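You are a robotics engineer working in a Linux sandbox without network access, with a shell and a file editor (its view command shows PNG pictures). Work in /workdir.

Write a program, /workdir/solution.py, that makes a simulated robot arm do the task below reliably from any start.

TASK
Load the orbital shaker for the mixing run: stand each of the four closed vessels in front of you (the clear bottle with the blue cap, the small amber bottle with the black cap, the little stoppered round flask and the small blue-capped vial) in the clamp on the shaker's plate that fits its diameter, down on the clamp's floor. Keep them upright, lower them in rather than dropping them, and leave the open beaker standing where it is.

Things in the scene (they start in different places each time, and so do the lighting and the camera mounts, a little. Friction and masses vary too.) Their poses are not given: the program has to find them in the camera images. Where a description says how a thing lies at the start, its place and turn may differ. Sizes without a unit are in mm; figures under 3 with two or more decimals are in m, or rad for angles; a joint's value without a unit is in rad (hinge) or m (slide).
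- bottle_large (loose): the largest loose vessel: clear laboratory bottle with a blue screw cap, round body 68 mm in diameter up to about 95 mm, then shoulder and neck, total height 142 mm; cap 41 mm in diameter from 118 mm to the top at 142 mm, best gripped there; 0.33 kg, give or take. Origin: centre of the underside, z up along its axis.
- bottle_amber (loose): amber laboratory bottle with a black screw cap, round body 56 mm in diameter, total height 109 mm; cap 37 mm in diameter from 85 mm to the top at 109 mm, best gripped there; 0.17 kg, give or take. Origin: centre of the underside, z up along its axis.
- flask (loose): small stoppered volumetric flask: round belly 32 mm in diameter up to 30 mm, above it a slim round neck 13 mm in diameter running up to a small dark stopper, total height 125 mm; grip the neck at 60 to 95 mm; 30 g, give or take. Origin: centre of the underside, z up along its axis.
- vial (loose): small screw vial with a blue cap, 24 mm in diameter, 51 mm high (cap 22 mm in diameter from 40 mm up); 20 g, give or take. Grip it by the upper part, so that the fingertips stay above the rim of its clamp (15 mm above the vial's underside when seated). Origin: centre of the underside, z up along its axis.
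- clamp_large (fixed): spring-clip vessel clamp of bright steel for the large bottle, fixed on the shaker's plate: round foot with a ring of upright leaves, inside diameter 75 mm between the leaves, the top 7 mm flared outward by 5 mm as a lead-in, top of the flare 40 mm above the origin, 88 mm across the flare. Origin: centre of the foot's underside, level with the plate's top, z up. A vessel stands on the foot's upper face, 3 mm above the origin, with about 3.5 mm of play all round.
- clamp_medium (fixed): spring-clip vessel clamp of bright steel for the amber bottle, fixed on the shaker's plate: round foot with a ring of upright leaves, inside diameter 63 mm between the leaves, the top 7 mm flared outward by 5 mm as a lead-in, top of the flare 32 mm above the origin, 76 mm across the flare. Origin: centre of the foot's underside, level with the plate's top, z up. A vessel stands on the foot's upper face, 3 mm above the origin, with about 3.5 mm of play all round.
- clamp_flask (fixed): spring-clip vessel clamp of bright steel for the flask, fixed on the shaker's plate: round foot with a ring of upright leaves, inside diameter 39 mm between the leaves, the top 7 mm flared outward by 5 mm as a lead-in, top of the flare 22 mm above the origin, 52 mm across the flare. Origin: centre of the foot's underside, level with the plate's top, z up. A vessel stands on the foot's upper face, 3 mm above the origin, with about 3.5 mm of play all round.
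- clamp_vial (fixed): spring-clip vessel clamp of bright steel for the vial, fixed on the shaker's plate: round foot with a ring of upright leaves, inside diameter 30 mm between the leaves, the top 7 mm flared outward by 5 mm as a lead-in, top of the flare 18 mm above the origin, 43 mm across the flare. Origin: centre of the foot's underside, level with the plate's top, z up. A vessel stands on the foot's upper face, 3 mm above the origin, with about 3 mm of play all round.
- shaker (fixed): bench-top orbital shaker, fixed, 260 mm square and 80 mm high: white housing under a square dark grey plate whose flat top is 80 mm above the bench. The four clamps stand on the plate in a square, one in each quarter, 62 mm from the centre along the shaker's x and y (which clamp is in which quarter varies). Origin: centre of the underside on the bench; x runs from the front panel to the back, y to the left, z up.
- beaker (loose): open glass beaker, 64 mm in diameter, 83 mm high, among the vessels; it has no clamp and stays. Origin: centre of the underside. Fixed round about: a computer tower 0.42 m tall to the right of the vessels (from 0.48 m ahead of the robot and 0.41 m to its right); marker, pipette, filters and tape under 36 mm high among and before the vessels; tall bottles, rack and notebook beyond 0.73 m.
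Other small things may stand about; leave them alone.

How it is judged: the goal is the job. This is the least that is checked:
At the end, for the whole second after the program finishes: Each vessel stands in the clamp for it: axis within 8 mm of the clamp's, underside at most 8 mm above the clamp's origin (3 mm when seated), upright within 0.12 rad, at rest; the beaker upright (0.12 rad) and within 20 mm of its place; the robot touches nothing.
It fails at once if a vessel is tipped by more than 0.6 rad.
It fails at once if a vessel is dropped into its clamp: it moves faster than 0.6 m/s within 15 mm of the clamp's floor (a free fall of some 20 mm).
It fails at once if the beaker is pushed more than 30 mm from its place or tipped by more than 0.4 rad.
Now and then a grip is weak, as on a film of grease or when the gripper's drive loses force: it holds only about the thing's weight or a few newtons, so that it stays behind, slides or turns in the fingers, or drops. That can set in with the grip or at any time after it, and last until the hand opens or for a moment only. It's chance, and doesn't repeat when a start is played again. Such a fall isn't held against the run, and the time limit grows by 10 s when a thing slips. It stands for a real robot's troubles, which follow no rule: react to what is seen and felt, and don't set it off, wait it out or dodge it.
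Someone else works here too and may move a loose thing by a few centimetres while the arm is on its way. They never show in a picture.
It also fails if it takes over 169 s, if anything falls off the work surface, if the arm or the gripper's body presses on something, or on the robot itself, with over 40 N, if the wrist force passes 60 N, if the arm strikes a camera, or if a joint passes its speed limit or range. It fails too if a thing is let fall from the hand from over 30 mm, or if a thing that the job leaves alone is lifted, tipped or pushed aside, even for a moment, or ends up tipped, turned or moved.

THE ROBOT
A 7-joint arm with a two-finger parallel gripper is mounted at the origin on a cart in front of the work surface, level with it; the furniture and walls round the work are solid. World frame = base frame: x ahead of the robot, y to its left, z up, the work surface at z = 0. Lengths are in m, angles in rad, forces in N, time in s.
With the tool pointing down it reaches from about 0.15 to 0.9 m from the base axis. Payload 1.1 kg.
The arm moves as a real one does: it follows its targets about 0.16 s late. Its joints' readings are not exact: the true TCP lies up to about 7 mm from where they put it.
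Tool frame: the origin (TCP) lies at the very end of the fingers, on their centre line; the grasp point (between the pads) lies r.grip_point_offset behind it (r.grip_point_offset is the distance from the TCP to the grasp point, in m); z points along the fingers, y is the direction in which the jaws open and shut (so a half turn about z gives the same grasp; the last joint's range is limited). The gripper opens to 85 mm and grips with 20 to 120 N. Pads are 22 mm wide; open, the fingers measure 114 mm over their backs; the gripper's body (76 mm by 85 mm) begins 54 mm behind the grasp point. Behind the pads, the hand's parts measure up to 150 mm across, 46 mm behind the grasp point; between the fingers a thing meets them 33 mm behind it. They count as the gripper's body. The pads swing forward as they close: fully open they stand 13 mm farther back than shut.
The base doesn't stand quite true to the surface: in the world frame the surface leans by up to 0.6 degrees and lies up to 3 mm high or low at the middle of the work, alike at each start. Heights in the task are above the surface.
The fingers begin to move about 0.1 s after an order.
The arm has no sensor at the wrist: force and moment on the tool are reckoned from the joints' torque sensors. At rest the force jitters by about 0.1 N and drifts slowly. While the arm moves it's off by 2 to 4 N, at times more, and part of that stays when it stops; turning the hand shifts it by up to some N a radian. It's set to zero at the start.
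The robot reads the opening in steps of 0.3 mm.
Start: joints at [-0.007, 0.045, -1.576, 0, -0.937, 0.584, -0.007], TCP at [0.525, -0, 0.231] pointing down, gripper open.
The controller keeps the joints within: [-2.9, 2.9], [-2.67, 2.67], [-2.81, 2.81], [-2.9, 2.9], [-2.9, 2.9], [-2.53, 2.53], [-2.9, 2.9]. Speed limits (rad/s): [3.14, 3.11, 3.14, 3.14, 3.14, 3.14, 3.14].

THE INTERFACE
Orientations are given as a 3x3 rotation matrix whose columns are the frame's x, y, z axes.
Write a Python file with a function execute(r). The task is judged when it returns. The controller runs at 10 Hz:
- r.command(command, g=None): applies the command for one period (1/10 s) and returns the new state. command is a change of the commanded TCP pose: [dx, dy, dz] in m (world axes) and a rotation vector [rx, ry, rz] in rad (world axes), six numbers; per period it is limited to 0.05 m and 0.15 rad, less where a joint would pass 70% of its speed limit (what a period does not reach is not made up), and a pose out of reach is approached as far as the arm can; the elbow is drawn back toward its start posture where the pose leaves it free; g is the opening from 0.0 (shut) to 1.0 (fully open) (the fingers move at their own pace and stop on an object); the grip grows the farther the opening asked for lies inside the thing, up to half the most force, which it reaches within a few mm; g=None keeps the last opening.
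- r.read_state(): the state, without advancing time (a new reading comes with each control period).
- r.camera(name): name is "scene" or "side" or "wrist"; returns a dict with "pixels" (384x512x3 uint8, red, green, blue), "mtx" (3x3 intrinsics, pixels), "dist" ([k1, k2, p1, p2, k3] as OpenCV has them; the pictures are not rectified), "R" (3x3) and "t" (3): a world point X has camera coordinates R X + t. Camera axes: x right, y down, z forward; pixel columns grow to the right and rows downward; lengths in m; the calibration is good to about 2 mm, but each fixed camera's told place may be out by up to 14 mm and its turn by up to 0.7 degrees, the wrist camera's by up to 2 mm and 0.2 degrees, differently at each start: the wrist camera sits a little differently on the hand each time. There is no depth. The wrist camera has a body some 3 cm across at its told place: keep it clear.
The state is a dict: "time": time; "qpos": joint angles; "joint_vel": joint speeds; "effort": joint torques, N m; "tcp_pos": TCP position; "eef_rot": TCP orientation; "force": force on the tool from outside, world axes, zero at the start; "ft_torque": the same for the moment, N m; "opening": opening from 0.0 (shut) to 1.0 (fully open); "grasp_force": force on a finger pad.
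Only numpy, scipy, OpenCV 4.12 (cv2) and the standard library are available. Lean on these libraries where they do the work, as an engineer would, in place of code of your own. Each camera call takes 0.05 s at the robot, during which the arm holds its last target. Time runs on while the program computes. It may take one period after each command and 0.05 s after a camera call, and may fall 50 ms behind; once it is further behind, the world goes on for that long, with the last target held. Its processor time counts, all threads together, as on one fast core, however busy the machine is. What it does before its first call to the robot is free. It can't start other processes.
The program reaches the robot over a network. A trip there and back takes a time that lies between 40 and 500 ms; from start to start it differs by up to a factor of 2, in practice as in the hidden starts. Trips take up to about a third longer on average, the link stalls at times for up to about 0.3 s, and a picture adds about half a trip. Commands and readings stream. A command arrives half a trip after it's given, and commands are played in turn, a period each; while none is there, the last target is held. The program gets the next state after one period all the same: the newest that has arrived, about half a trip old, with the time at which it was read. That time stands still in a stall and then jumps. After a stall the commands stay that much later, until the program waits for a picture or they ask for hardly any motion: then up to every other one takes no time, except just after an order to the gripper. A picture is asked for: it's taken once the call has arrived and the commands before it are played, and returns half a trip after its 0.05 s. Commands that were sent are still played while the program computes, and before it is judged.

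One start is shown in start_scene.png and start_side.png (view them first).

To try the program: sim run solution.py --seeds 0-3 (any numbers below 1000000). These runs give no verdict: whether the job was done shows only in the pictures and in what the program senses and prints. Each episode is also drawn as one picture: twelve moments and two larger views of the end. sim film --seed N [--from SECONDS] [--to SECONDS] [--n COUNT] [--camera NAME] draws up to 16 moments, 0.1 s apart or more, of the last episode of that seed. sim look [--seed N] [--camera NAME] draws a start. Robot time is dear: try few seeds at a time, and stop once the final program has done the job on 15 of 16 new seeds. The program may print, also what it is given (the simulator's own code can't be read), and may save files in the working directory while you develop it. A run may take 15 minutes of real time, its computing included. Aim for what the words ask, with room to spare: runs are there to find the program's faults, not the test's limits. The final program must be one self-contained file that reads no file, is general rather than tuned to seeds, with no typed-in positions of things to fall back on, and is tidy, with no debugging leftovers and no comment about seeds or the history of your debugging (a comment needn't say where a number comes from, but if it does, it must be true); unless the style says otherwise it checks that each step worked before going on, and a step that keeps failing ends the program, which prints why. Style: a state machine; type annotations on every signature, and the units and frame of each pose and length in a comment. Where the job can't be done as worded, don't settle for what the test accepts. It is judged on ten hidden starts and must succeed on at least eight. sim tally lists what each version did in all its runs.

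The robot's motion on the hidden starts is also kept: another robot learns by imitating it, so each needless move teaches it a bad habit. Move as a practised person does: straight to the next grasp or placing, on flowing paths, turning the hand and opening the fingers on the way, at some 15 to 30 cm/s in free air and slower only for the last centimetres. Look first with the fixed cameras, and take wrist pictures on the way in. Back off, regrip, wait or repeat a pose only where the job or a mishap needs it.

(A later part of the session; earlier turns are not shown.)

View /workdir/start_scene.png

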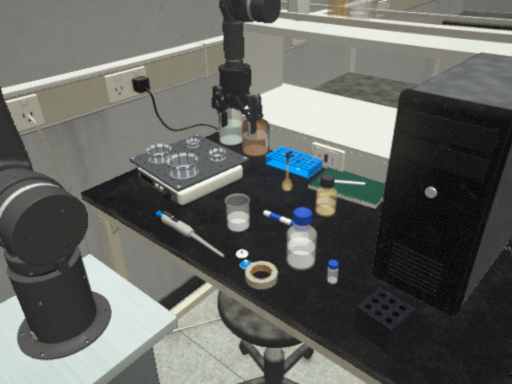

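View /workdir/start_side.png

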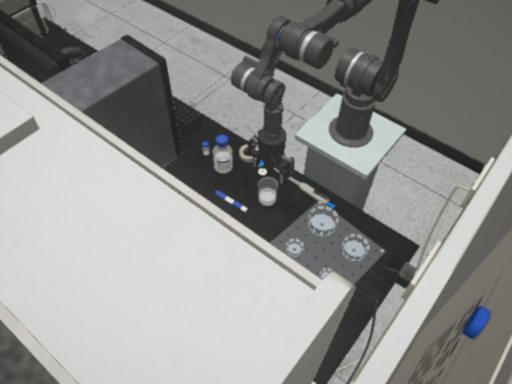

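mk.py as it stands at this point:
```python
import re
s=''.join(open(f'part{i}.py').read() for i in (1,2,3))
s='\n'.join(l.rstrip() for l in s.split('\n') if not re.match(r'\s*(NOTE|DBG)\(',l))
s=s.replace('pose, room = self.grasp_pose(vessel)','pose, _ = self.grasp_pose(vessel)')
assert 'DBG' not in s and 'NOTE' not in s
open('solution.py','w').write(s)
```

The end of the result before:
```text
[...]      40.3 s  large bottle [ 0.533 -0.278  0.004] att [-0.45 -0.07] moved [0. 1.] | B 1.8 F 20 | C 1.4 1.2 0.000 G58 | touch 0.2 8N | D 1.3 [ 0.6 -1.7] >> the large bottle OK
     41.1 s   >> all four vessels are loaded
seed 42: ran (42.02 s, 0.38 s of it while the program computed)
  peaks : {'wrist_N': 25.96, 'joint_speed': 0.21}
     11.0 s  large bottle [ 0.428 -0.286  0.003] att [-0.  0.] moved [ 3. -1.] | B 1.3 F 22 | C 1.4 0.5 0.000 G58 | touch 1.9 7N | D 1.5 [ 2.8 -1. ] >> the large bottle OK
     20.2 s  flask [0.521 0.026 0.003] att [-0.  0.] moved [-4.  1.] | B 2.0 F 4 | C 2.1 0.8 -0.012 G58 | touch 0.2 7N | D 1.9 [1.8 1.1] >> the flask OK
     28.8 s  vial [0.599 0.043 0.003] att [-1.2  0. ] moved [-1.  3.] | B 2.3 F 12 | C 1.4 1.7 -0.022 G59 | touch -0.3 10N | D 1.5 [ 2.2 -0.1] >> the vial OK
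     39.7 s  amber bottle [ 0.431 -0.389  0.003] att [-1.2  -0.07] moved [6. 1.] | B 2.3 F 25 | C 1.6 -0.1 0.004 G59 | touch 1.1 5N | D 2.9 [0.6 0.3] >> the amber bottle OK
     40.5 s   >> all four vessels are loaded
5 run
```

```bash
cd /workdir; python3 mk.py; python3 - <<'E'
import ast
s=open('solution.py').read();t=ast.parse(s)
for n in ast.walk(t):
    if isinstance(n,ast.FunctionDef):
        if n.returns is None or any(a.annotation is None and a.arg!='self' for a in n.args.args): print('unannotated',n.name)
        if s.count(n.name)<2: print('unused',n.name)
for n in t.body:
    if isinstance(n,ast.Assign):
        for x in ast.walk(n.targets[0]):
            if isinstance(x,ast.Name) and s.count(x.id)<2: print('unused',x.id)
print(len(s.split('\n')),[i for i,l in enumerate(s.split('\n')) if len(l)>120])
E
sed -n '/- state machine/,$p' solution.py
```

```text
unused execute
1056 [159]
# --------------------------------------------------------------- state machine

LEANS = (0.0, 0.07, -0.07, 0.14, -0.14, 0.21, -0.21, 0.28, -0.28)  # rad, allowed at a grasp
GRASP_PLAY = 0.040    # m: the jaws stand this much wider than the vessel on the way in
RELEASE_PLAY = 0.020  # m: and this much on the way out
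SQUEEZE = 0.008       # m: they are sent this far inside it
PAD_CONTACT = 0.014   # m behind the TCP: the middle of the pads' contact
HOVER = 0.020         # m between a vessel's top and the TCP at the last look
BENCH_DEPTH = 0.082   # m from the plate, as the first picture shows it, down to the bench, as felt
SEATED = 0.0065       # m between the axes of a seated vessel and its clamp, at most
LOOKOUT = 0.26        # m, world z of the TCP in a search
WEAK_GRIP = 30.0      # N on a pad, below which the grip is weak
NO_GRIP = 0.05        # N on a pad, below which the jaws are empty
TOUCH = 4.5           # N upward on the tool
MAX_SETBACKS = 5      # per vessel


class State(Enum):
    SURVEY = auto()    # find the plate, the clamps and the loose things
    CHOOSE = auto()    # pick the next vessel
    APPROACH = auto()  # go to just above it
    SIGHT = auto()     # measure it with the wrist camera and go down
    GRIP = auto()      # close the jaws and check the grip
    CARRY = auto()     # take it to just above its clamp
    SET_DOWN = auto()  # put it back, to renew a grip that has weakened
    ALIGN = auto()     # measure the clamp and the vessel's place in the hand
    INSERT = auto()    # lower it until the floor is felt
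    RELEASE = auto()   # open the jaws and check that it is seated
    SEARCH = auto()    # find a vessel that is not where it should be
    WITHDRAW = auto()  # move clear
    DONE = auto()


class GiveUp(Exception):
    """A step keeps failing."""


@dataclass
class Grip:
    """How a vessel was gripped, while it still stood."""
    pose: Array        # of the hand
    hold: Array        # m, hand axes: from the TCP to the vessel's base
    seen_hold: Array   # the same as fit_held would have measured it
    seen_tilt: float   # rad, likewise


class Loader:
    """The state machine: each state is a method that returns the next state."""

    plate: Plate
    seats: dict[Vessel, Array]    # m, plate frame
    bench: float                  # m, world z
    scene_skew: tuple[int, ...]   # the scene camera's error, as search_bench gives it
    vessel: Vessel                # the one being loaded
    hold: Array                   # m, hand axes: from the TCP to the held vessel's base
    hold_lean: float              # rad: the hand's lean at which the held vessel is upright
    gripped: Grip

    def __init__(self, robot: Any) -> None:
        self.arm = Arm(robot)
        self.standing: dict[Vessel, Array] = {}  # m, world: base of each thing that is not in its clamp
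        self.doubtful: set[Vessel] = set()       # partly hidden in the survey
        self.loaded: list[Vessel] = []
        self.setbacks = 0
        self.rise = 0.0                          # m the hand must go straight up before it goes on

    def run(self) -> None:
        handlers: dict[State, Callable[[], State]] = {
            State.SURVEY: self.survey, State.CHOOSE: self.choose, State.APPROACH: self.approach,
            State.SIGHT: self.sight, State.GRIP: self.grip, State.CARRY: self.carry, State.ALIGN: self.align,
            State.INSERT: self.insert, State.RELEASE: self.release, State.SEARCH: self.search,
            State.SET_DOWN: self.set_down, State.WITHDRAW: self.withdraw}
        state = State.SURVEY
        try:
            while state is not State.DONE:
                state = handlers[state]()
            self.say("all four vessels are loaded")
        except GiveUp as reason:
            self.say(f"giving up in state {state.name}: {reason}")

    def say(self, text: str) -> None:
        print(f"{self.arm.state['time']:5.1f} s  {text}")

    def setback(self, what: str, remedy: State) -> State:
        self.setbacks += 1
        if self.setbacks > MAX_SETBACKS:
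            raise GiveUp(what)
        self.say(what)
        return remedy

    def seat(self, vessel: Vessel) -> Array:
        """Centre of the floor of the vessel's clamp; m, world."""
        return self.plate.to_world(self.seats[vessel])

    def obstacles(self, without: Vessel | None = None) -> Obstacles:
        posts = [(*self.seat(v) + UP * (v.clamp_height - CLAMP_FLOOR), v.clamp_radius + 0.007) for v in LOAD]
        for thing, (x, y, z) in {**self.standing, **{v: self.seat(v) for v in self.loaded}}.items():
            if thing is not without:
                shoulder = thing.parts[0].profile[-1][0] * MM  # m, vessel frame
                posts += [(x, y, z + shoulder, thing.radius), (x, y, z + thing.height, thing.grip_width / 2)]
        return Obstacles(self.plate, posts)

    def grasp_pose(self, vessel: Vessel) -> tuple[Array, float]:
        """The best pose at which to grip `vessel`, and the room (m) the hand has there."""
        return choose_attitude(self.standing[vessel] + UP * vessel.grip_height, self.arm.pose, LEANS,
                               vessel.grip_width + GRASP_PLAY, self.obstacles(vessel))

    def survey(self) -> State:
        scene, side, wrist = (self.arm.look(name) for name in ("scene", "side", "wrist"))
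        plate = find_plate(wrist)
        if plate is None:
            return self.setback("the shaker's plate is not seen", State.SURVEY)
        self.plate, self.bench = plate, plate.centre[2] - BENCH_DEPTH
        self.seats, lead = assign_seats(wrist, [scene, side], plate)
        if lead < 0.03:
            return self.setback("the clamps cannot be told apart", State.SURVEY)
        found, self.scene_skew = search_bench(wrist, scene, LOOSE, plate, None)
        self.standing = {thing: place + UP * self.bench for thing, (place, _) in found.items()}
        self.doubtful = {thing for thing, (_, score) in found.items() if score < 0.52}
        return State.CHOOSE

    def choose(self) -> State:
        """Far clamps first, so that nothing is carried over a loaded vessel; hemmed-in or hidden vessels wait."""
        waiting = [v for v in LOAD if v not in self.loaded]
        if not waiting:
            return State.WITHDRAW
        self.vessel = max(waiting, key=lambda v: (self.seat(v)[1] + 20 * min(self.grasp_pose(v)[1], 0.014)
                                                  - 0.1 * (v in self.doubtful)))
        self.setbacks = 0
        return State.APPROACH

    def approach(self) -> State:
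        vessel, arm = self.vessel, self.arm
        hover = raised(self.grasp_pose(vessel)[0], vessel.overlap + HOVER)
        gap = vessel.grip_width + GRASP_PLAY
        arm.follow(plan_transit(arm.pose, hover, self.rise, max(gap, arm.gap), None, self.obstacles()), gap)
        self.rise = 0.0
        return State.SIGHT

    def sight(self) -> State:
        vessel, arm = self.vessel, self.arm
        view = arm.look()
        base = locate(view, vessel, self.standing[vessel], 0.076)
        if base is None:
            return self.setback(f"the {vessel.name} is not where it was seen", State.SEARCH)
        self.standing[vessel] = base
        self.track_neighbours(view)
        pose = np.r_[base + UP * vessel.grip_height, arm.pose[3:]]
        if hand_room(pose[None], arm.gap, self.obstacles(vessel)).min() < 0.01:
            pose, _ = self.grasp_pose(vessel)
            if abs(pose[3] - arm.pose[3]) > 0.5:
                return self.setback(f"the hand must turn to fit beside the {vessel.name}", State.APPROACH)
        pose[:3] += PAD_CONTACT * (UP - hand_frame(pose)[:, 2])
        force = arm.lift_force
        if arm.glide([np.r_[pose[:2], max(arm.pose[2] - 0.003, pose[2]), pose[3:]], pose], 0.12,
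                     lambda: arm.lift_force - force > 2 * TOUCH, vessel.grip_width + RELEASE_PLAY):
            return State.GRIP
        arm.step(np.r_[arm.tcp, arm.pose[3:]])
        self.rise = 2 * HOVER
        return self.setback(f"a finger met something beside the {vessel.name}", State.APPROACH)

    def track_neighbours(self, view: View) -> None:
        """Follow the things round the chosen vessel that someone has moved."""
        for thing, base in self.standing.items():
            if thing is not self.vessel and np.linalg.norm(base - self.standing[self.vessel]) < 0.2:
                places = grid(base[:2] - 0.05, base[:2] + 0.05, 0.005, base[2])
                score, share = match_vessel(view, thing, places, 0.004)
                best, before = peak(score), (len(places) // 2,) * 2
                if min(share[best], share[before]) > 0.8 and score[best] > max(0.55, score[before] + 0.15):
                    moved = locate(view, thing, base, 0.05)
                    self.standing[thing] = base if moved is None else moved

    def grip(self) -> State:
        vessel, arm = self.vessel, self.arm
        pose = arm.pose
        for give in (0.0, 0.0, 0.001, 0.002):  # m up, since the pads swing forward as they squeeze
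            arm.step(raised(pose, give), vessel.grip_width - SQUEEZE)
        view = arm.look()
        for _ in range(5):
            if arm.grip_force > WEAK_GRIP:
                break
            arm.step(arm.pose)
        tcp, frame = arm.hand_in(view)
        fit = fit_outline(view, vessel, self.standing[vessel])
        if (abs(arm.width - vessel.grip_width) > 0.006 or fit.support < 0.55 * vessel.support
                or abs((fit.base - self.standing[vessel]) @ frame[:, 0]) > 0.006):
            arm.open(vessel.grip_width + GRASP_PLAY)
            self.rise = vessel.overlap + 2 * HOVER
            return self.setback(f"the jaws missed the {vessel.name}", State.APPROACH)
        if arm.grip_force < WEAK_GRIP:
            arm.step(pose)
            arm.open(vessel.grip_width + RELEASE_PLAY, 4)
            return self.setback(f"the grip on the {vessel.name} is weak", State.GRIP)
        free = fit_outline(view, vessel, fit.base, frame[:, 1])
        self.hold, self.hold_lean = (fit.base - tcp) @ frame, pose[4]
        self.gripped = Grip(pose, self.hold, (free.base - tcp) @ frame, free.tilt)
        return State.CARRY

    def carry(self) -> State:
        vessel, arm = self.vessel, self.arm
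        seat, obstacles, start = self.seat(vessel), self.obstacles(vessel), arm.pose
        pose, _ = choose_attitude(seat + UP * vessel.grip_height, start, (self.hold_lean,),
                                  vessel.grip_width + RELEASE_PLAY, obstacles)
        pose[:3] = seat - hand_frame(pose) @ self.hold
        # Straight up at first, so that a vessel that stays behind is not pulled over.
        path = plan_transit(start, raised(pose, vessel.clamp_height + 0.015), vessel.overlap + 0.06,
                            vessel.grip_width, vessel, obstacles)

        def near_start() -> bool:
            return bool(np.linalg.norm(arm.pose[:2] - start[:2]) < 0.03)

        if arm.follow(path, stop=lambda: arm.grip_force < (WEAK_GRIP if near_start() else NO_GRIP)):
            return State.ALIGN
        return self.setback(f"the grip on the {vessel.name} gives way", State.SET_DOWN) if near_start() else self.lost()

    def set_down(self) -> State:
        arm = self.arm
        view = arm.look()
        if not self.measure_hold(view):
            return self.lost()
        pose = raised(self.gripped.pose, (arm.frame @ (self.gripped.hold - self.hold))[2])
        self.lower(np.r_[pose[:2], arm.pose[2], pose[3:]], pose)
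        if arm.grip_force < NO_GRIP:
            return self.lost()
        arm.open(self.vessel.grip_width + GRASP_PLAY)
        self.rise = 0.0
        return State.SIGHT

    def lost(self) -> State:
        """The vessel has slipped out of the jaws."""
        vessel, arm = self.vessel, self.arm
        if np.linalg.norm((arm.tcp - self.standing[vessel])[:2]) < 0.04:
            return self.setback(f"the {vessel.name} stayed behind", State.APPROACH)
        self.standing[vessel] = np.r_[arm.tcp[:2], self.bench]
        self.rise = 0.03
        return self.setback(f"the {vessel.name} slipped out on the way", State.SEARCH)

    def measure_hold(self, view: View) -> bool:
        """Update `hold` and `hold_lean` if the vessel has slid or swung in the jaws.  False if it is gone."""
        vessel, arm, gripped = self.vessel, self.arm, self.gripped
        if arm.grip_force < NO_GRIP:
            return False
        tcp, frame = arm.hand_in(view)
        fit = fit_held(view, vessel, tcp + frame @ self.hold, frame[:, 1])
        # Glare can fool either picture, so a change counts only as far as both references agree on it.
        slide = min((tcp + frame @ hold - fit.base)[2] for hold in (gripped.hold, gripped.seen_hold))  # m, down
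        swing = float(np.median([0.0, fit.tilt, fit.tilt - gripped.seen_tilt]))                        # rad
        if fit.support > 0.6:
            swing = swing if abs(swing) > 0.03 else 0.0
            pivot = UP * PAD_CONTACT  # m, hand axes
            hold = gripped.hold - (slide if slide > 0.003 else 0.0) * UP @ hand_frame(gripped.pose)
            self.hold = pivot + Rotation.from_euler("y", swing).apply(hold - pivot)
            self.hold_lean = arm.pose[4] - swing
        return True

    def align(self) -> State:
        view = self.arm.look()
        if not self.measure_hold(view):
            return self.lost()
        plate = register_plate(view, self.plate)
        if plate is None and not self.loaded:  # later on, the last close measurement is good enough
            self.arm.glide([raised(self.arm.pose, 0.02)], 0.15)
            return self.setback("too few of the plate's holes are seen", State.ALIGN)
        self.plate = plate or self.plate
        return State.INSERT

    def lower(self, via: Array, pose: Array) -> float:
        """Lower the held vessel through the pose `via` until it is felt to stand, which should be at
        `pose`.  Returns how far (m) above `pose` it stopped."""
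        arm = self.arm
        forces = [arm.lift_force]
        # m, world z: a slippery grip gives no touch, so go no deeper than an unslid vessel would need
        deepest = pose[2] + (hand_frame(pose) @ (self.hold - self.gripped.hold))[2] - 0.003

        def stopped() -> bool:
            forces.append(arm.lift_force)
            threshold = TOUCH if arm.tcp[2] < pose[2] + 0.006 else 2 * TOUCH  # the force is rougher at speed
            return bool(forces[-1] - np.median(forces) > threshold or arm.grip_force < NO_GRIP)

        arm.glide([via, raised(pose, 0.005), raised(pose, -0.001)], np.array([0.08, 0.08, 0.025]), stopped)
        for _ in range(40):
            if stopped() or arm.tcp[2] < deepest:
                break
            # Staying within 4 mm of the reading bounds the force, however late the reading is.
            arm.step(raised(arm.pose, np.clip(arm.tcp[2] - 0.004 - arm.pose[2], -0.0012, 0.0)))
        short = float(arm.tcp[2] - pose[2])
        arm.step(raised(arm.pose, max(arm.tcp[2] - 0.001 - arm.pose[2], 0.0)))
        return short

    def insert(self) -> State:
        vessel, arm = self.vessel, self.arm
        seat = self.seat(vessel)
        pose = np.r_[arm.pose[:4], self.hold_lean]
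        pose[:3] = seat - hand_frame(pose) @ self.hold
        if self.lower(raised(pose, vessel.clamp_height + 0.004), pose) < 0.007:
            return State.RELEASE
        view = arm.look()  # an early touch: it has either slid down to the floor or caught on the rim
        tcp, frame = arm.hand_in(view)
        if not self.measure_hold(view) or (tcp + frame @ self.hold)[2] < seat[2] + 0.006:
            return State.RELEASE
        arm.glide([raised(pose, vessel.clamp_height + 0.015)], 0.1)
        return self.setback(f"the {vessel.name} caught on its clamp", State.ALIGN)

    def release(self) -> State:
        vessel, arm = self.vessel, self.arm
        arm.open(vessel.grip_width + RELEASE_PLAY)
        self.rise = vessel.overlap + 0.04
        seat = self.standing[vessel] = self.seat(vessel)
        fit = fit_outline(arm.look(), vessel, seat)
        if fit.support < 0.7 * vessel.support or np.linalg.norm(fit.base - seat) > SEATED:
            return self.setback(f"the {vessel.name} does not look seated", State.SEARCH)
        return self.seated()

    def seated(self) -> State:
        del self.standing[self.vessel]
        self.loaded.append(self.vessel)
        self.say(f"the {self.vessel.name} stands in its clamp")
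        return State.CHOOSE

    def search(self) -> State:
        """Look down from above the vessel's last known place; failing that, search the whole bench."""
        vessel, arm = self.vessel, self.arm
        last = self.standing[vessel]
        gap, obstacles = vessel.grip_width + GRASP_PLAY, self.obstacles()
        above = np.r_[last[:2] * (1 - 0.05 / np.linalg.norm(last[:2])), LOOKOUT]  # m, world
        lookout, _ = choose_attitude(above, arm.pose, (0.0,), gap, obstacles)
        arm.follow(plan_transit(arm.pose, lookout, self.rise, gap, None, obstacles), gap)
        self.rise = 0.0
        view = arm.look()
        for level, on_plate in ((self.seat(vessel)[2], True), (self.bench, False)):
            base = locate(view, vessel, np.r_[last[:2], level], 0.16)
            if base is not None and self.plate.covers(base) == on_plate:
                self.standing[vessel] = base
                return self.seated() if np.linalg.norm(base - self.seat(vessel)) < SEATED else State.APPROACH
        found, _ = search_bench(view, arm.look("scene"), tuple(self.standing), self.plate, self.scene_skew)
        place, score = found[vessel]
        if score < 0.4:
            return self.setback(f"the {vessel.name} is not seen standing anywhere", State.SEARCH)
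        self.standing[vessel] = place + UP * self.bench
        return State.APPROACH

    def withdraw(self) -> State:
        self.arm.glide([raised(self.arm.pose, self.rise)], 0.2)
        return State.DONE


def execute(r: Any) -> None:
    Loader(r).run()
```

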